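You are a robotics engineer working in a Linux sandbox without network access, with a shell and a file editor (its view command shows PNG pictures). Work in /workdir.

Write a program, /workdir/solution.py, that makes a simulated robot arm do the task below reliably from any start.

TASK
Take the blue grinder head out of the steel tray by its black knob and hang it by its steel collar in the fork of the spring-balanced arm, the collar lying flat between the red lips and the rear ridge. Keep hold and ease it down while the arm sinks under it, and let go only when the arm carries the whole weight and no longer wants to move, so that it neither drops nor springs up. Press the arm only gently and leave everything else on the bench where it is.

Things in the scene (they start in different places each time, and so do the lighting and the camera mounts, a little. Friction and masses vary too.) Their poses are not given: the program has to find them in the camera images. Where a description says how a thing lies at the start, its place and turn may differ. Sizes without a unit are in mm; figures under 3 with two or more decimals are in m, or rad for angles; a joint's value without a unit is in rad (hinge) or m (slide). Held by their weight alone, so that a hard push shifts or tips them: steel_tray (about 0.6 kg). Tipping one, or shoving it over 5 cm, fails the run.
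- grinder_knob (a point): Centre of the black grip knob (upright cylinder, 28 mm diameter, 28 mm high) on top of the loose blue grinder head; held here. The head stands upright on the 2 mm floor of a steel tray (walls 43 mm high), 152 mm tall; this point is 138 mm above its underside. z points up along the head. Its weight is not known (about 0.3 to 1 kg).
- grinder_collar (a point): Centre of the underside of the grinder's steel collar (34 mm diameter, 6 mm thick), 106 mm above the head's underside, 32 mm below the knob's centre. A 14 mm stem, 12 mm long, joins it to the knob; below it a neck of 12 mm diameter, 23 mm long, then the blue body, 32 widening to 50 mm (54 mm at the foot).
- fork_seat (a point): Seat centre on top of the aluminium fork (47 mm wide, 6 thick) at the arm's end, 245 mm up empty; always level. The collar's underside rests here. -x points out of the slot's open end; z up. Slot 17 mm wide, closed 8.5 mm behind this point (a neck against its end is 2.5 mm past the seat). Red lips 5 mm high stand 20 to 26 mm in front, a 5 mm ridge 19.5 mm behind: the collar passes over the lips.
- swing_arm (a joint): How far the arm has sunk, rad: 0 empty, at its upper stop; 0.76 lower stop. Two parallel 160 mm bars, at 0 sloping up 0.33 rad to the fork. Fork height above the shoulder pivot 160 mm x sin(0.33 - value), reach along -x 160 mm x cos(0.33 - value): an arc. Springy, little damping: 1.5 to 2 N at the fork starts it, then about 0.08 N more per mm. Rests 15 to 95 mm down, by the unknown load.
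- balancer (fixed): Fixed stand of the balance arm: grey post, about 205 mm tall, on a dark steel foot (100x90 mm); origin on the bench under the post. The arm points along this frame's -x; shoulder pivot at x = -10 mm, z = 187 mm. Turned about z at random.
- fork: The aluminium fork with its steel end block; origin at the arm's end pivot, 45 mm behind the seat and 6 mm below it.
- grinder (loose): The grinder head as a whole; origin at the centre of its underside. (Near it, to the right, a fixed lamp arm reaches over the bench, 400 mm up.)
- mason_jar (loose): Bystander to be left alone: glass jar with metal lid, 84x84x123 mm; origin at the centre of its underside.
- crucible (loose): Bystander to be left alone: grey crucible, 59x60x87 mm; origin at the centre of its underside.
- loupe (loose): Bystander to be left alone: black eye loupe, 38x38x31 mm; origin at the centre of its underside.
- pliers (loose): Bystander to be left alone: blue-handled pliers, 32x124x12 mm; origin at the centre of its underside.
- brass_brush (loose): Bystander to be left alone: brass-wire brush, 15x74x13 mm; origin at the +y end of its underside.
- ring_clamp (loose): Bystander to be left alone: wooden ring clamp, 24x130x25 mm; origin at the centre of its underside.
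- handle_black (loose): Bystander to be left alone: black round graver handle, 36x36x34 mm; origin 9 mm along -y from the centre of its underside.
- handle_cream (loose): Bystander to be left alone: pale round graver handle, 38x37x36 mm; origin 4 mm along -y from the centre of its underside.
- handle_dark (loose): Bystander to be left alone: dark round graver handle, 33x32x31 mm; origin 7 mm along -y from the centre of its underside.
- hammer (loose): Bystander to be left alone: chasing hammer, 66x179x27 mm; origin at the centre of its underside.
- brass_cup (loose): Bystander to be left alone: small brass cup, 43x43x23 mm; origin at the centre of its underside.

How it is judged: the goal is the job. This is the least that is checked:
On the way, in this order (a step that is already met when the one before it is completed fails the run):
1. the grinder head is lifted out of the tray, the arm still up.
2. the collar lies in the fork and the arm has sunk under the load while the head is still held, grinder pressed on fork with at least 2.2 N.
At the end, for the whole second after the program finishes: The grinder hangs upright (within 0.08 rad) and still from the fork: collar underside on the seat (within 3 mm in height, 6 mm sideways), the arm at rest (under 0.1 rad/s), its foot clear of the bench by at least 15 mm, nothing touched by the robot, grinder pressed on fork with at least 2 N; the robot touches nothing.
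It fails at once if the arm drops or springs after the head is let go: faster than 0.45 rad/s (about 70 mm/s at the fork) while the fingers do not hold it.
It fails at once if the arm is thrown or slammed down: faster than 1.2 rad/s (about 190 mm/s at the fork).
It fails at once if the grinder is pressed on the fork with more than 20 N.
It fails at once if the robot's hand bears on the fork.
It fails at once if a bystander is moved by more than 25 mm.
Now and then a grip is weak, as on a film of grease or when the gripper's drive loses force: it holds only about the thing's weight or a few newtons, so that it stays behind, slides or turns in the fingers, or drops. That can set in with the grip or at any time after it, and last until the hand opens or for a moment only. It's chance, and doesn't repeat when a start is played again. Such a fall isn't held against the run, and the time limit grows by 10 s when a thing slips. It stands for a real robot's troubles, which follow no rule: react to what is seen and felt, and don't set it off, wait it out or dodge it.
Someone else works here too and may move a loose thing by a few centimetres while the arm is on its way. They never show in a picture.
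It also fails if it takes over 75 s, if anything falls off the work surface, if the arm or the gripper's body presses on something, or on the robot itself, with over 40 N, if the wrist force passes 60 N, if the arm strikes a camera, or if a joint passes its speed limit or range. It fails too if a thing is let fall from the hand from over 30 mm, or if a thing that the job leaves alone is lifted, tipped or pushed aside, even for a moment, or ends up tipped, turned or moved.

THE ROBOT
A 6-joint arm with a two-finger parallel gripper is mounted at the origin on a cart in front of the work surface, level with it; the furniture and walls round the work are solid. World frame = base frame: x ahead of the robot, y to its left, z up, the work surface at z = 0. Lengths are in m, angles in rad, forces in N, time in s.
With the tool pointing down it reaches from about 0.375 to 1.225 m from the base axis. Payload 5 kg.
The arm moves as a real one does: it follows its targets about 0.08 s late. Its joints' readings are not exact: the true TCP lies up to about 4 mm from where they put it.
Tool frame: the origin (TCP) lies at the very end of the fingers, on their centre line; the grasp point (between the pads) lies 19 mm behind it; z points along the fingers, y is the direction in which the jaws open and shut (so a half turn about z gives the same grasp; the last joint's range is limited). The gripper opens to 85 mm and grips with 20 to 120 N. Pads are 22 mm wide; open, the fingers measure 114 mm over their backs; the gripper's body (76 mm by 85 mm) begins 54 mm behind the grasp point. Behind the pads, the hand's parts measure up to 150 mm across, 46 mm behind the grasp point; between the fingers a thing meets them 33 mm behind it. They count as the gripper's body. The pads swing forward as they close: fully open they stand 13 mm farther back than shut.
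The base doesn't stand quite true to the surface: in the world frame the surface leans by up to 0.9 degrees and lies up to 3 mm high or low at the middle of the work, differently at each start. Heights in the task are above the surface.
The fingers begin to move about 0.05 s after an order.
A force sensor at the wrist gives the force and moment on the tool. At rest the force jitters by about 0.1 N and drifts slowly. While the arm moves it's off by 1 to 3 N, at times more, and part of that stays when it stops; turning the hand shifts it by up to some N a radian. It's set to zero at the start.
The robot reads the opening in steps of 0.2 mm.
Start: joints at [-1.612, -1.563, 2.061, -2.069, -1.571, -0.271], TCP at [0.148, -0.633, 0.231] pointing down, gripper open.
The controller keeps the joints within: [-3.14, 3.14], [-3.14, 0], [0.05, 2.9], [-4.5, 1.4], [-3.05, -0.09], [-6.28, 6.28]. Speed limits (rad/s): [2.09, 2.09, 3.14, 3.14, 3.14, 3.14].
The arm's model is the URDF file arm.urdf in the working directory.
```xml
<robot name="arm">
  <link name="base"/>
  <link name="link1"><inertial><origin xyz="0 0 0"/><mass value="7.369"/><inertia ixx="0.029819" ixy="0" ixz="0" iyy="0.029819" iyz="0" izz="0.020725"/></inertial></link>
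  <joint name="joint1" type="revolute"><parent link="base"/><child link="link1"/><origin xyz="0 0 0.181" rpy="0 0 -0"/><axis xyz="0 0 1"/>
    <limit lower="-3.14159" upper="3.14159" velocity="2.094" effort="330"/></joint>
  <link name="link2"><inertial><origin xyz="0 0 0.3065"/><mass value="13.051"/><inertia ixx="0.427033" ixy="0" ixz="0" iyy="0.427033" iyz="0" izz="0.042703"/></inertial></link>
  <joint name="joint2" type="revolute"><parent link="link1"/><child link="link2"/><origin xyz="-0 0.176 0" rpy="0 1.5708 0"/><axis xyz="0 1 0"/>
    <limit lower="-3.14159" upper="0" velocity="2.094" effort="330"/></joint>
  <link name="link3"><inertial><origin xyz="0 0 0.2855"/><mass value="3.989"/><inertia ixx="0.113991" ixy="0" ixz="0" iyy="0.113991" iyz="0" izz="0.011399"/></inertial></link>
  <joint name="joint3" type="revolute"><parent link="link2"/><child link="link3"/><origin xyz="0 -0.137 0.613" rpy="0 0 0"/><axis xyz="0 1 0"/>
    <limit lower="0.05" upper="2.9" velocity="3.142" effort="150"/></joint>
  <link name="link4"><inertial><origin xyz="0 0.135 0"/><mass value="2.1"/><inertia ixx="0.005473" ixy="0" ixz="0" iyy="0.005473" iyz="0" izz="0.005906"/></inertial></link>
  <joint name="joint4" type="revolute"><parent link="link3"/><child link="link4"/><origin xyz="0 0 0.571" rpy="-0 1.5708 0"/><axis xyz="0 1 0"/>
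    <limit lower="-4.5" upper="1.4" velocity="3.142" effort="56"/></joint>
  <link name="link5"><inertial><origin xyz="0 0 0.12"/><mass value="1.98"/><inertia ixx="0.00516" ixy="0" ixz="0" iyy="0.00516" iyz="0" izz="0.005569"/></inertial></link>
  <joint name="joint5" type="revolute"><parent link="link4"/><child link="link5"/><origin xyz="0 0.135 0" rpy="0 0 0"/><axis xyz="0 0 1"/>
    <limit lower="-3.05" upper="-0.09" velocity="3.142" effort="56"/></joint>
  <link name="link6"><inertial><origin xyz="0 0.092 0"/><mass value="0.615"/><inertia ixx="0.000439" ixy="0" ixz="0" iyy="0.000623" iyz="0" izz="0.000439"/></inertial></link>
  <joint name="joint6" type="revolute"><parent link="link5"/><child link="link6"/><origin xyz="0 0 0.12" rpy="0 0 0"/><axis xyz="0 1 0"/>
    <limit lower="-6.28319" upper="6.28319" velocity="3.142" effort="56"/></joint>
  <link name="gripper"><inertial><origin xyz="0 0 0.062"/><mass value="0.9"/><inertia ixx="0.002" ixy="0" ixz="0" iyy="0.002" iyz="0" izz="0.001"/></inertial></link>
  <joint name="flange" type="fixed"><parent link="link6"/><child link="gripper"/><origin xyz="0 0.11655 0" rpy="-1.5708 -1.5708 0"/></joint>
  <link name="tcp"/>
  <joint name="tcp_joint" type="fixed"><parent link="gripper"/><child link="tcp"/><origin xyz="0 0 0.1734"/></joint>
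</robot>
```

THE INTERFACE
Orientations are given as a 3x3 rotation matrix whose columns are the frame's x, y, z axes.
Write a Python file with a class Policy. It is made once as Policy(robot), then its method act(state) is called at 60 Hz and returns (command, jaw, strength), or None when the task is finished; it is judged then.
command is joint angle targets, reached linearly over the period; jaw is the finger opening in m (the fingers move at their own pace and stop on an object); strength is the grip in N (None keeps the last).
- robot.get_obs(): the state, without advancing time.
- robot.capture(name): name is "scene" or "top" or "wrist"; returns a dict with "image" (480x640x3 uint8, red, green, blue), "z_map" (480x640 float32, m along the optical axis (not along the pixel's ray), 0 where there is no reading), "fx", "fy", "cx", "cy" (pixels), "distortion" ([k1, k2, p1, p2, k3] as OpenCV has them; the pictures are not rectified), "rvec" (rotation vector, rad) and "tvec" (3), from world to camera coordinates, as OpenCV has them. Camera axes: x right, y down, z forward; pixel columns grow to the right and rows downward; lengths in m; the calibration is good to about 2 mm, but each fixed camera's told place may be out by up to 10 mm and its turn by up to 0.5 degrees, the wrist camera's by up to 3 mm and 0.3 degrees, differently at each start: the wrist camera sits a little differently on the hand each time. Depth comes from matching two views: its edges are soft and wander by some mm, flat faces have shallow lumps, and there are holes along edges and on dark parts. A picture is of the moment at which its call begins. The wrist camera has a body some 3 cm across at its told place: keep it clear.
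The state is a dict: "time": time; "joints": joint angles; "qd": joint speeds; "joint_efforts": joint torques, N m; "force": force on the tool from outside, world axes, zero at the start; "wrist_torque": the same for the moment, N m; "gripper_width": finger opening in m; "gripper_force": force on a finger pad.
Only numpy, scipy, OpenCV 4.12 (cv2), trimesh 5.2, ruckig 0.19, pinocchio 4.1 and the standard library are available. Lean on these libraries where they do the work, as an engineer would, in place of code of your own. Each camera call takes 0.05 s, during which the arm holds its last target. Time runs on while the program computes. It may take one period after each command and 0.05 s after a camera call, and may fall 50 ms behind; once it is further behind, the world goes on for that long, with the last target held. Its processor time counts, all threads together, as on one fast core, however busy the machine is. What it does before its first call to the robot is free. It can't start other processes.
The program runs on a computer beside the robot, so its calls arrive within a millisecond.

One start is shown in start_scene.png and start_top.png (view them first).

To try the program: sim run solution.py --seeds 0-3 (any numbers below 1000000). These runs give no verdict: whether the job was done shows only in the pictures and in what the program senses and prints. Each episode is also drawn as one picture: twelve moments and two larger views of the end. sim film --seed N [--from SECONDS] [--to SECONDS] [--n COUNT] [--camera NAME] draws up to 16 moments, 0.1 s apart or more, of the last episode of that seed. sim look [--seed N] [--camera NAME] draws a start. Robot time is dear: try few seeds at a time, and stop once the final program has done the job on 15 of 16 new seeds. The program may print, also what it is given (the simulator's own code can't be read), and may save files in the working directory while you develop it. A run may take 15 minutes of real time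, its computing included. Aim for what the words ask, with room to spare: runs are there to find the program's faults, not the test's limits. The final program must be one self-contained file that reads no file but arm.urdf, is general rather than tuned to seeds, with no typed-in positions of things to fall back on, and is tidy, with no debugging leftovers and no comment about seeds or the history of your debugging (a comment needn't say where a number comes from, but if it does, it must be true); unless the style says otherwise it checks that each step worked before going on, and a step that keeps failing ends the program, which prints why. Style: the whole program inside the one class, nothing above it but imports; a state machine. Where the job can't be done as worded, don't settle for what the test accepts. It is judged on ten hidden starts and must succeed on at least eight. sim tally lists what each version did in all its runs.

```bash
cd /workdir; ls -la; cat arm.urdf | head -5; sim --help; nproc; python3 --version
```

View /workdir/start_scene.png

View /workdir/start_top.png

```text
total 860
drwxr-xr-x  3 agent agent   4096 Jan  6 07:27 .
drwxr-xr-x 23 root  root    4096 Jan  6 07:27 ..
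-rw-r--r--  1 agent agent   2861 Jan  1  1970 arm.urdf
drwxr-xr-x  2 agent agent   4096 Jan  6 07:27 pics
-rw-r--r--  1 agent agent 413157 Jan  1  1970 start_scene.png
-rw-r--r--  1 agent agent 447855 Jan  1  1970 start_top.png
<robot name="arm">
  <link name="base"/>
  <link name="link1"><inertial><origin xyz="0 0 0"/><mass value="7.369"/><inertia ixx="0.029819" ixy="0" ixz="0" iyy="0.029819" iyz="0" izz="0.020725"/></inertial></link>
  <joint name="joint1" type="revolute"><parent link="base"/><child link="link1"/><origin xyz="0 0 0.181" rpy="0 0 -0"/><axis xyz="0 0 1"/>
    <limit lower="-3.14159" upper="3.14159" velocity="2.094" effort="330"/></joint>
usage: sim [-h] {run,look,film,tally} ...

positional arguments:
  {run,look,film,tally}

options:
  -h, --help            show this help message and exit
4
Python 3.13.15
```

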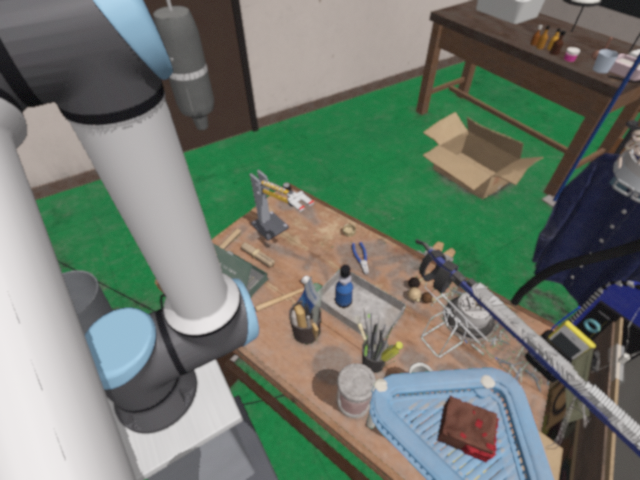

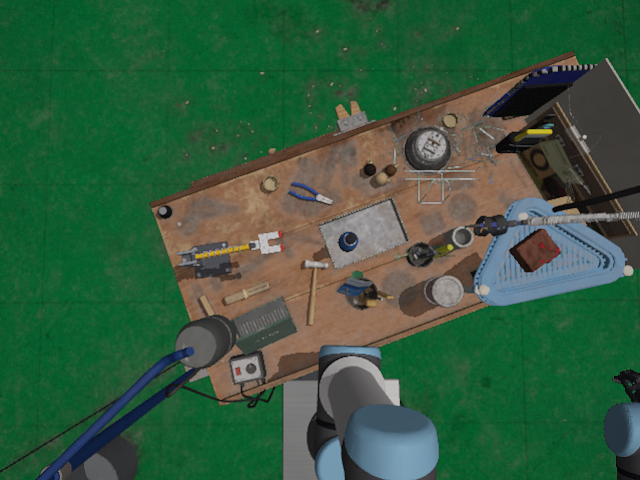

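```bash
cd /workdir; ls pics; for c in run look film tally; do sim $c --help; done; sim look --seed 1 --camera top; sim look --seed 2 --camera top; sim look --seed 1 --camera wrist; sim look --seed 3; ls pics; python3 -c "import matplotlib; print(matplotlib.__version__)"
```

```text
usage: sim run [-h] [--seeds SEEDS] [--film] program

positional arguments:
  program

options:
  -h, --help     show this help message and exit
  --seeds SEEDS
  --film
usage: sim look [-h] [--seed SEED] [--camera CAMERA]

options:
  -h, --help       show this help message and exit
  --seed SEED
  --camera CAMERA
usage: sim film [-h] [--seed SEED] [--from START] [--to STOP] [--n N]
                [--camera CAMERA]

options:
  -h, --help       show this help message and exit
  --seed SEED
  --from START
  --to STOP
  --n N
  --camera CAMERA
usage: sim tally [-h] [program]

positional arguments:
  program

options:
  -h, --help  show this help message and exit
picture: /workdir/pics/look_1.png
picture: /workdir/pics/look_2.png
picture: /workdir/pics/look_3.png
picture: /workdir/pics/look_4.png
look_1.png
look_2.png
look_3.png
look_4.png
Traceback (most recent call last):
  File "<string>", line 1, in <module>
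    import matplotlib; print(matplotlib.__version__)
    ^^^^^^^^^^^^^^^^^
ModuleNotFoundError: No module named 'matplotlib'
```

View /workdir/pics/look_1.png

View /workdir/pics/look_2.png

View /workdir/pics/look_3.png

View /workdir/pics/look_4.png

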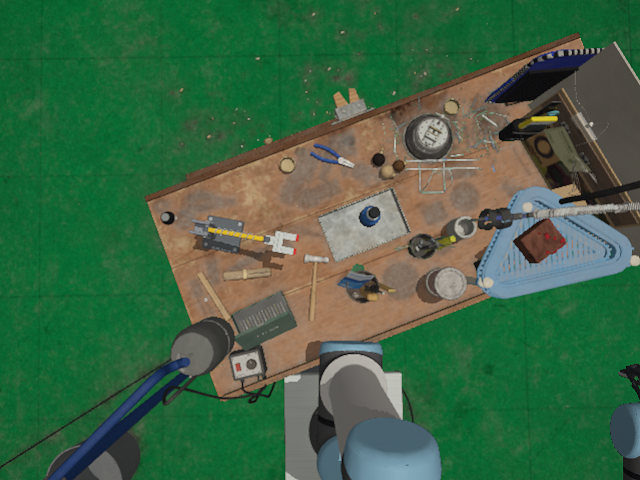

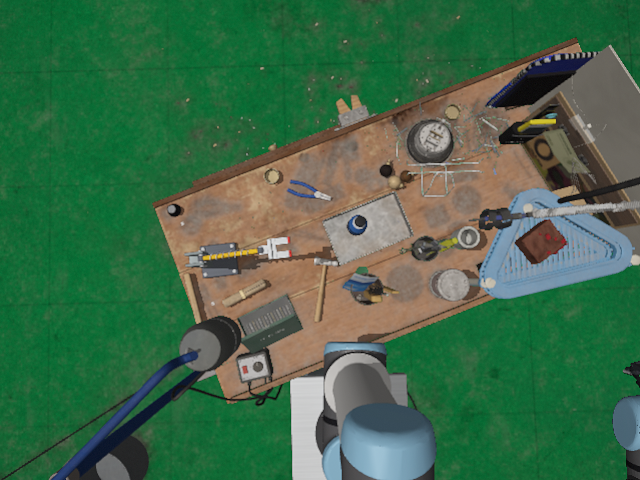

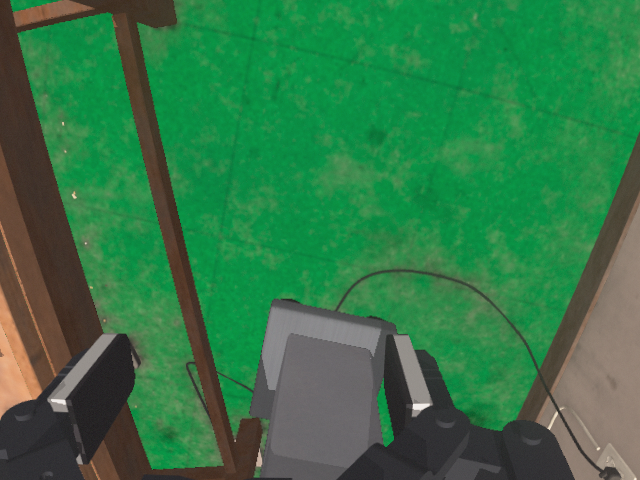

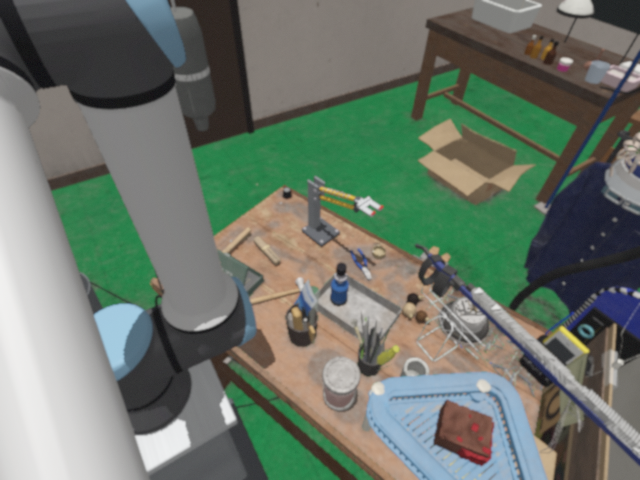

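```bash
cd /workdir; mkdir -p data; cat > probe.py <<'E'
import numpy as np, pickle, time, os
class Policy:
    def __init__(s, robot):
        s.r=robot
    def act(s, st):
        d={n:s.r.capture(n) for n in ('top','scene','wrist')}
        d['st']=st
        k=len(os.listdir('/workdir/data'))
        pickle.dump(d,open(f'/workdir/data/p{k}.pkl','wb'))
        print(k,st)
        return None
E
time sim run probe.py --seeds 0-3; ls data
```

```text
seed 0: ran (1.45 s)
  peaks (forces smoothed over 0.04 s; joint_speed as a share of its limit): {'wrist_N': 0.03, 'joint_speed': 0.0}
  printed:
    3 {'time': 0.0, 'joints': array([-1.61200272, -1.56330125,  2.06120492, -2.0687992 , -1.57079874,
           -0.27100698]), 'qd': array([ 6.90252419e-04, -2.49607552e-04, -9.45683003e-04, -1.37081663e-04,
           -9.73293442e-04,  5.89919327e-05]), 'joint_efforts': array([-2.33885005e-01, -4.18795060e+01, -4.15578928e+01, -4.12853587e+00,
            1.31906423e-02,  1.69816671e-03]), 'force': array([0., 0., 0.]), 'wrist_torque': array([-7.89015563e-05, -1.11017010e-03,  6.71553441e-04]), 'gripper_force': 0.0, 'gripper_width': 0.08549}
seed 1: ran (1.45 s)
  peaks (forces smoothed over 0.04 s; joint_speed as a share of its limit): {'wrist_N': 0.04, 'joint_speed': 0.0}
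  printed:
    1 {'time': 0.0, 'joints': array([-1.6119994 , -1.5632983 ,  2.06120053, -2.06880228, -1.57079786,
           -0.27099862]), 'qd': array([-4.72323692e-05,  1.10521127e-04, -1.36385386e-03, -6.51970353e-05,
            7.35625473e-04,  1.30919105e-03]), 'joint_efforts': array([ 5.92021012e-01, -4.26069914e+01, -4.13355069e+01, -4.10762980e+00,
            4.20007019e-02,  4.05513474e-03]), 'force': array([0., 0., 0.]), 'wrist_torque': array([0.0128675 , 0.00857784, 0.00484862]), 'gripper_force': 0.0, 'gripper_width': 0.08549}
seed 2: ran (1.45 s)
  peaks (forces smoothed over 0.04 s; joint_speed as a share of its limit): {'wrist_N': 0.03, 'joint_speed': 0.0}
  printed:
    0 {'time': 0.0, 'joints': array([-1.61199506, -1.56329824,  2.06120242, -2.06879933, -1.57080131,
           -0.27099587]), 'qd': array([-0.00031643, -0.00043946,  0.00101406, -0.00010515,  0.00065811,
           -0.00078535]), 'joint_efforts': array([-4.27086831e-01, -4.17254799e+01, -4.16064054e+01, -4.13308233e+00,
            7.77408135e-03, -3.15032112e-03]), 'force': array([0., 0., 0.]), 'wrist_torque': array([-0.00019753,  0.00186937,  0.00140968]), 'gripper_force': 0.0, 'gripper_width': 0.08549}
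seed 3: ran (1.45 s)
  peaks (forces smoothed over 0.04 s; joint_speed as a share of its limit): {'wrist_N': 0.04, 'joint_speed': 0.0}
  printed:
    2 {'time': 0.0, 'joints': array([-1.61199832, -1.56329883,  2.06119922, -2.06879959, -1.57079366,
           -0.27099997]), 'qd': array([-0.0004734 ,  0.00061033,  0.00046515,  0.00039122,  0.00076571,
           -0.00060147]), 'joint_efforts': array([-7.77773622e-01, -4.21384656e+01, -4.14802614e+01, -4.11658103e+00,
           -1.59577194e-02, -5.90357650e-04]), 'force': array([0., 0., 0.]), 'wrist_torque': array([-0.01012987,  0.00158662,  0.00772226]), 'gripper_force': 0.0, 'gripper_width': 0.08549}
4 run
p0.pkl
p1.pkl
p2.pkl
p3.pkl

real	0m14.267s
user	0m0.045s
sys	0m0.012s
```

```bash
cd /workdir; cat > lib.py <<'E'
import numpy as np, cv2, pickle, pinocchio as pin
np.set_printoptions(precision=4,suppress=True,linewidth=160)
M=pin.buildModelFromUrdf('/workdir/arm.urdf');D=M.createData();F=M.getFrameId('tcp')
def fk(q):
    pin.framesForwardKinematics(M,D,np.array(q));return D.oMf[F].homogeneous.copy()
def campose(c):
    R=cv2.Rodrigues(np.array(c['rvec'],float))[0];T=np.eye(4);T[:3,:3]=R.T;T[:3,3]=-R.T@np.array(c['tvec']);return T
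def cloud(c):
    K=np.array([[c['fx'],0,c['cx']],[0,c['fy'],c['cy']],[0,0,1]])
    u,v=np.meshgrid(np.arange(640.),np.arange(480.))
    n=cv2.undistortPoints(np.stack([u,v],-1).reshape(-1,1,2),K,np.array(c['distortion'])).reshape(480,640,2)
    P=np.dstack([n,np.ones((480,640))])*c['z_map'][...,None]
    T=campose(c);return P@T[:3,:3].T+T[:3,3]
def hm(z,lo,hi,valid):
    im=cv2.applyColorMap(np.uint8(np.clip((z-lo)/(hi-lo),0,1)*255),cv2.COLORMAP_TURBO);im[~valid]=0;return im
E
cat > a.py <<'E'
from lib import *
for k in range(4):
    d=pickle.load(open(f'data/p{k}.pkl','rb'))
    for n in ('top','scene','wrist'):
        c=d[n]
        if k<2: print(n,c['fx'],c['fy'],c['cx'],c['cy'],c['distortion']);print(campose(c))
    print('T',fk(d['st']['joints']));print(np.linalg.inv(fk(d['st']['joints']))@campose(d['wrist']))
d=pickle.load(open(f'data/p3.pkl','rb'))
o=[]
for n in ('top','scene'):
    c=d[n];P=cloud(c);o.append(np.hstack([c['image'][...,::-1],hm(P[...,2],-.05,.7,c['z_map']>0)]))
cv2.imwrite('pics/a.png',cv2.resize(np.vstack(o),None,fx=1.4,fy=1.4))
c=d['top'];P=cloud(c)
for nm,(u,v) in dict(knob=(347,238),fork=(268,242),post=(190,260),motor=(200,342),lamp=(490,226),lamp2=(600,217),bluearm=(120,410),c1=(155,205),c2=(570,60)).items(): print(nm,P[v,u])
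E
python3 a.py
```

View /workdir/pics/a.png

```text
top 535.0281589192244 535.0281589192244 316.9875652391319 237.01112696257977 [0.0036 0.     0.     0.     0.    ]
[[-0.03   -0.9966  0.077   0.426 ]
 [-0.9994  0.0312  0.0142  0.0558]
 [-0.0166 -0.0765 -0.9969  1.496 ]
 [ 0.      0.      0.      1.    ]]
scene 387.38092315484323 387.38092315484323 320.21471012602547 242.34964477765257 [0.0116 0.     0.     0.     0.    ]
[[ 0.8332 -0.4114  0.3695  0.1332]
 [-0.553  -0.6164  0.5606 -0.5288]
 [-0.0029 -0.6714 -0.7411  0.9311]
 [ 0.      0.      0.      1.    ]]
wrist 451.06932382182015 451.06932382182015 321.0862300393669 242.1881303600566 [-0.0964  0.      0.      0.      0.    ]
[[-0.9738 -0.2151 -0.0744  0.1466]
 [-0.2276  0.9207  0.3169 -0.7184]
 [ 0.0003  0.3255 -0.9455  0.3728]
 [ 0.      0.      0.      1.    ]]
T [[ 0.2278 -0.9737 -0.      0.1481]
 [-0.9737 -0.2278 -0.0001 -0.6329]
 [ 0.0001  0.     -1.      0.2313]
 [ 0.      0.      0.      1.    ]]
[[-0.0002 -0.9455 -0.3256  0.0829]
 [ 1.     -0.0003  0.0002  0.0209]
 [-0.0003 -0.3256  0.9455 -0.1414]
 [ 0.      0.      0.      1.    ]]
top 535.0281589192244 535.0281589192244 316.9875652391319 237.01112696257977 [0.0036 0.     0.     0.     0.    ]
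[[-0.0191 -0.9991  0.0384  0.4583]
 [-0.9998  0.0189 -0.0048  0.082 ]
 [ 0.004  -0.0385 -0.9993  1.4645]
 [ 0.      0.      0.      1.    ]]
scene 387.38092315484323 387.38092315484323 320.21471012602547 242.34964477765257 [0.0116 0.     0.     0.     0.    ]
[[ 0.8273 -0.4259  0.3662  0.1712]
 [-0.5615 -0.6124  0.5565 -0.5017]
 [-0.0127 -0.666  -0.7458  0.9381]
 [ 0.      0.      0.      1.    ]]
wrist 451.06932382182015 451.06932382182015 321.0862300393669 242.1881303600566 [-0.0964  0.      0.      0.      0.    ]
[[-0.9738 -0.2151 -0.0744  0.1466]
 [-0.2276  0.9207  0.3169 -0.7184]
 [ 0.0003  0.3255 -0.9455  0.3728]
 [ 0.      0.      0.      1.    ]]
T [[ 0.2278 -0.9737 -0.      0.1481]
 [-0.9737 -0.2278 -0.0001 -0.6329]
 [ 0.0001  0.     -1.      0.2313]
 [ 0.      0.      0.      1.    ]]
[[-0.0002 -0.9455 -0.3256  0.0829]
 [ 1.     -0.0003  0.0002  0.0209]
 [-0.0003 -0.3256  0.9455 -0.1414]
 [ 0.      0.      0.      1.    ]]
T [[ 0.2278 -0.9737 -0.      0.1481]
 [-0.9737 -0.2278 -0.0001 -0.6329]
 [ 0.0001  0.     -1.      0.2313]
 [ 0.      0.      0.      1.    ]]
[[-0.0002 -0.9455 -0.3256  0.0829]
 [ 1.     -0.0003  0.0002  0.0209]
 [-0.0003 -0.3256  0.9455 -0.1414]
 [ 0.      0.      0.      1.    ]]
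T [[ 0.2278 -0.9737 -0.      0.1481]
 [-0.9737 -0.2278 -0.0001 -0.6329]
 [ 0.0001  0.     -1.      0.2313]
 [ 0.      0.      0.      1.    ]]
[[-0.0002 -0.9455 -0.3256  0.0829]
 [ 1.     -0.0003  0.0002  0.0209]
 [-0.0003 -0.3256  0.9455 -0.1414]
 [ 0.      0.      0.      1.    ]]
knob [0.4457 0.0777 1.4741]
fork [0.5411 0.2212 0.0216]
post [0.4927 0.4368 0.0061]
motor [0.355  0.2471 0.7159]
lamp [ 0.5665 -0.3237  0.2078]
lamp2 [0.4457 0.0777 1.4741]
bluearm [-0.093   0.8948 -0.7452]
c1 [0.4457 0.0777 1.4741]
c2 [0.4457 0.0777 1.4741]
```

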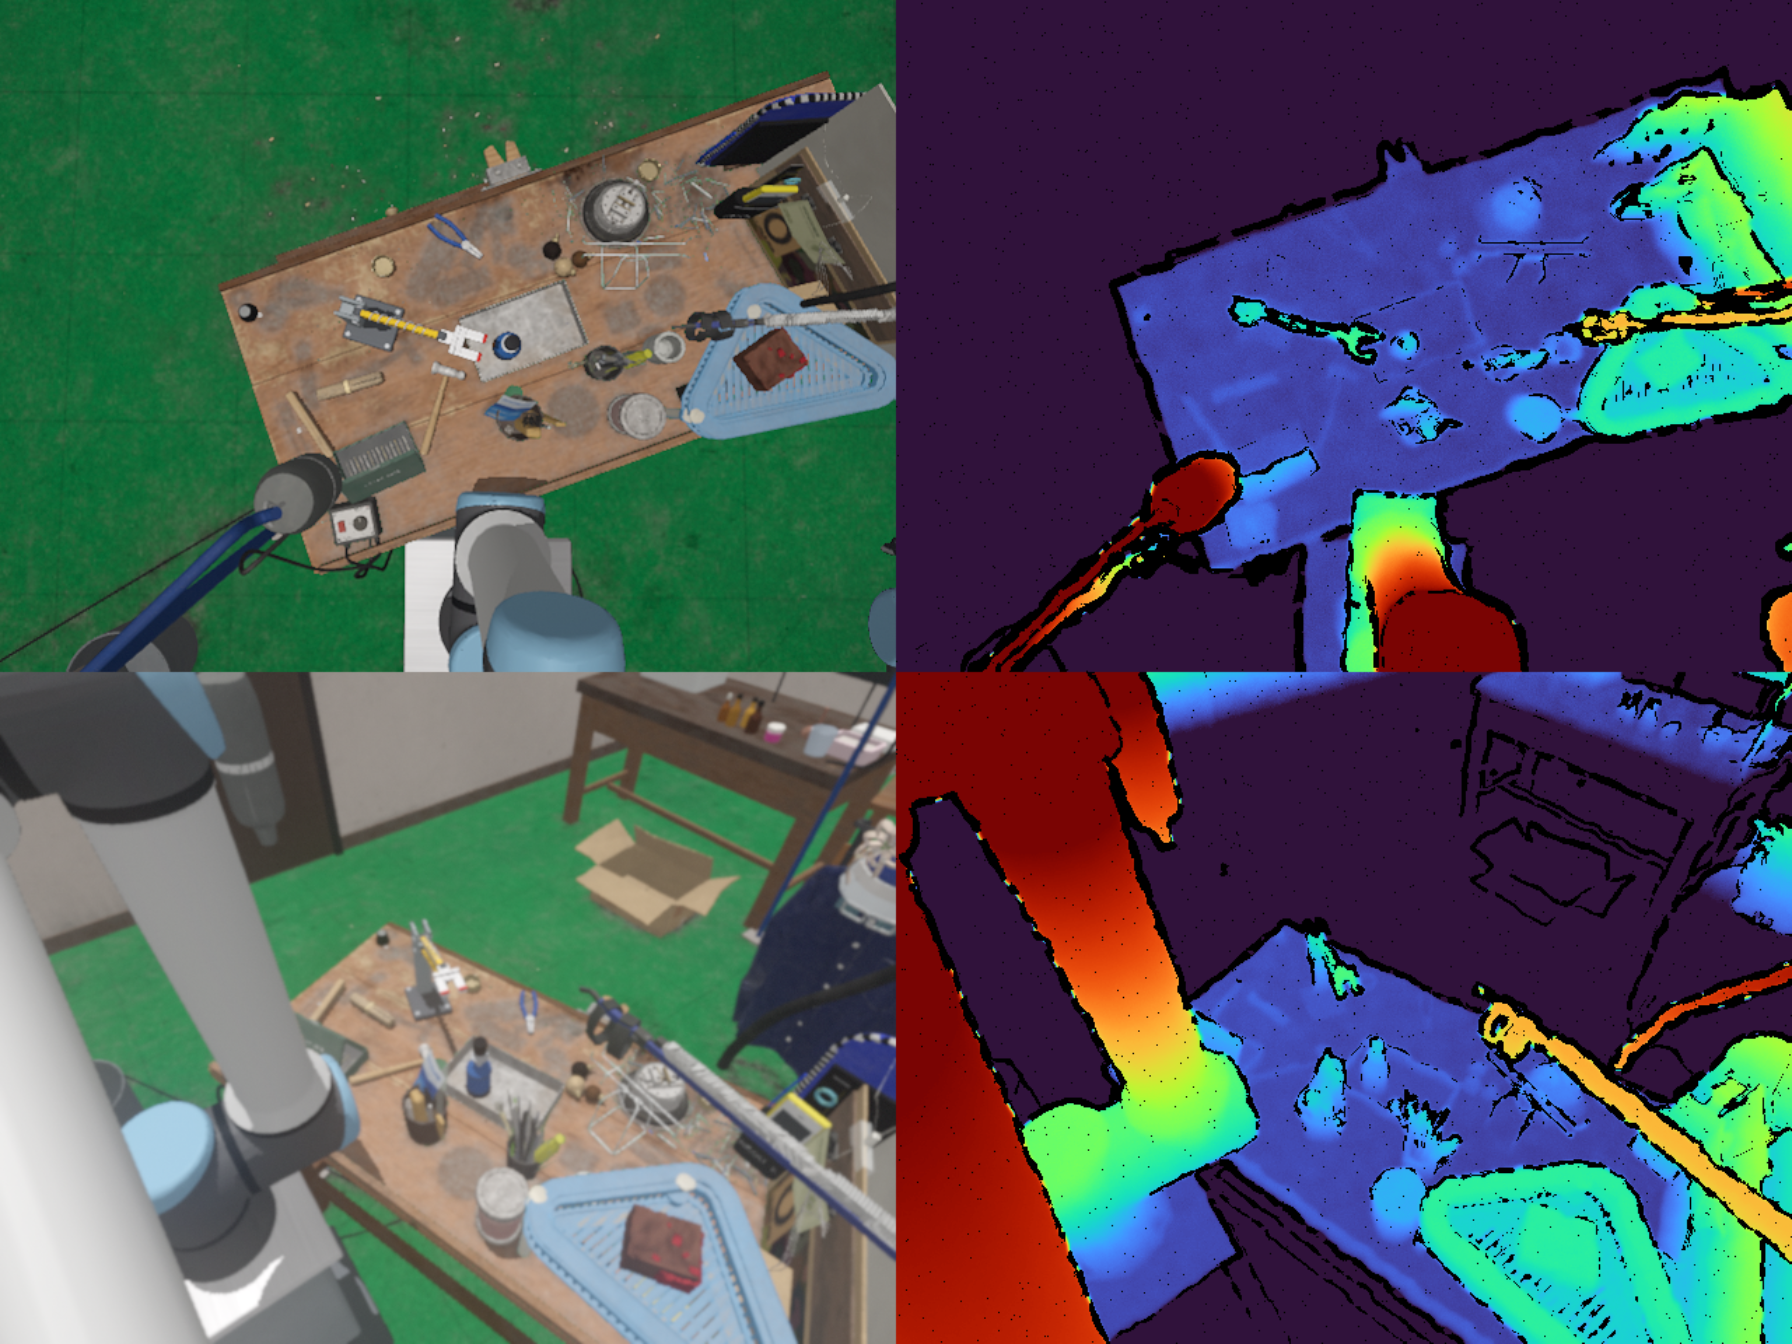

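```bash
cd /workdir; cat > a.py <<'E'
from lib import *
o=[]
for k in range(4):
    d=pickle.load(open(f'data/p{k}.pkl','rb'))
    H=np.full((600,800),-1.);
    for n in ('top','scene'):
        c=d[n];P=cloud(c)[c['z_map']>0]
        r=((1.1-P[:,0])/.002).astype(int);cc=((.7-P[:,1])/.002).astype(int)
        ok=(r>=0)&(r<600)&(cc>=0)&(cc<800)
        np.maximum.at(H,(r[ok],cc[ok]),P[ok,2])
    H=cv2.dilate(H,np.ones((2,2)))
    im=hm(H,-.05,.8,H>-.1)
    for x in np.arange(0,1.1,.1): cv2.line(im,(0,int((1.1-x)/.002)),(800,int((1.1-x)/.002)),(90,90,90));cv2.putText(im,'%.1f'%x,(0,int((1.1-x)/.002)),0,.4,(255,255,255))
    for y in np.arange(-.8,.7,.1): cv2.line(im,(int((.7-y)/.002),0),(int((.7-y)/.002),600),(90,90,90));cv2.putText(im,'%.1f'%y,(int((.7-y)/.002),10),0,.4,(255,255,255))
    o.append(im)
    print(campose(d['scene'])[:3,3])
    c=d['scene'];P=cloud(c)[c['z_map']>0]
    m=P[(P[:,0]>.27)&(P[:,0]<.5)&(P[:,1]>.15)&(P[:,1]<.4)&(P[:,2]>.3)];print('motor',m.min(0),m.max(0))
    m=P[(P[:,0]>.4)&(P[:,0]<.65)&(P[:,1]>-.4)&(P[:,1]<0)&(P[:,2]>.3)];print('lamp',m.min(0),m.max(0))
cv2.imwrite('pics/a.png',np.vstack([np.hstack(o[:2]),np.hstack(o[2:])]))
E
python3 a.py
```

View /workdir/pics/a.png

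```text
[ 0.1332 -0.5288  0.9311]
motor [0.2736 0.1597 0.4165] [0.3941 0.3904 0.7301]
lamp [ 0.5012 -0.3998  0.3002] [ 0.6449 -0.1734  0.5214]
[ 0.1712 -0.5017  0.9381]
motor [0.2703 0.1718 0.444 ] [0.4054 0.399  0.7404]
lamp [ 0.5166 -0.4     0.3004] [ 0.6494 -0.1741  0.5174]
[ 0.1326 -0.5105  0.9328]
motor [0.2701 0.1557 0.4176] [0.3867 0.379  0.7194]
lamp [ 0.503  -0.4     0.3074] [ 0.6499 -0.1589  0.524 ]
[ 0.1419 -0.5298  0.9321]
motor [0.2706 0.1549 0.4896] [0.4041 0.3929 0.7411]
lamp [ 0.5034 -0.4     0.3007] [ 0.64   -0.1529  0.4882]
```

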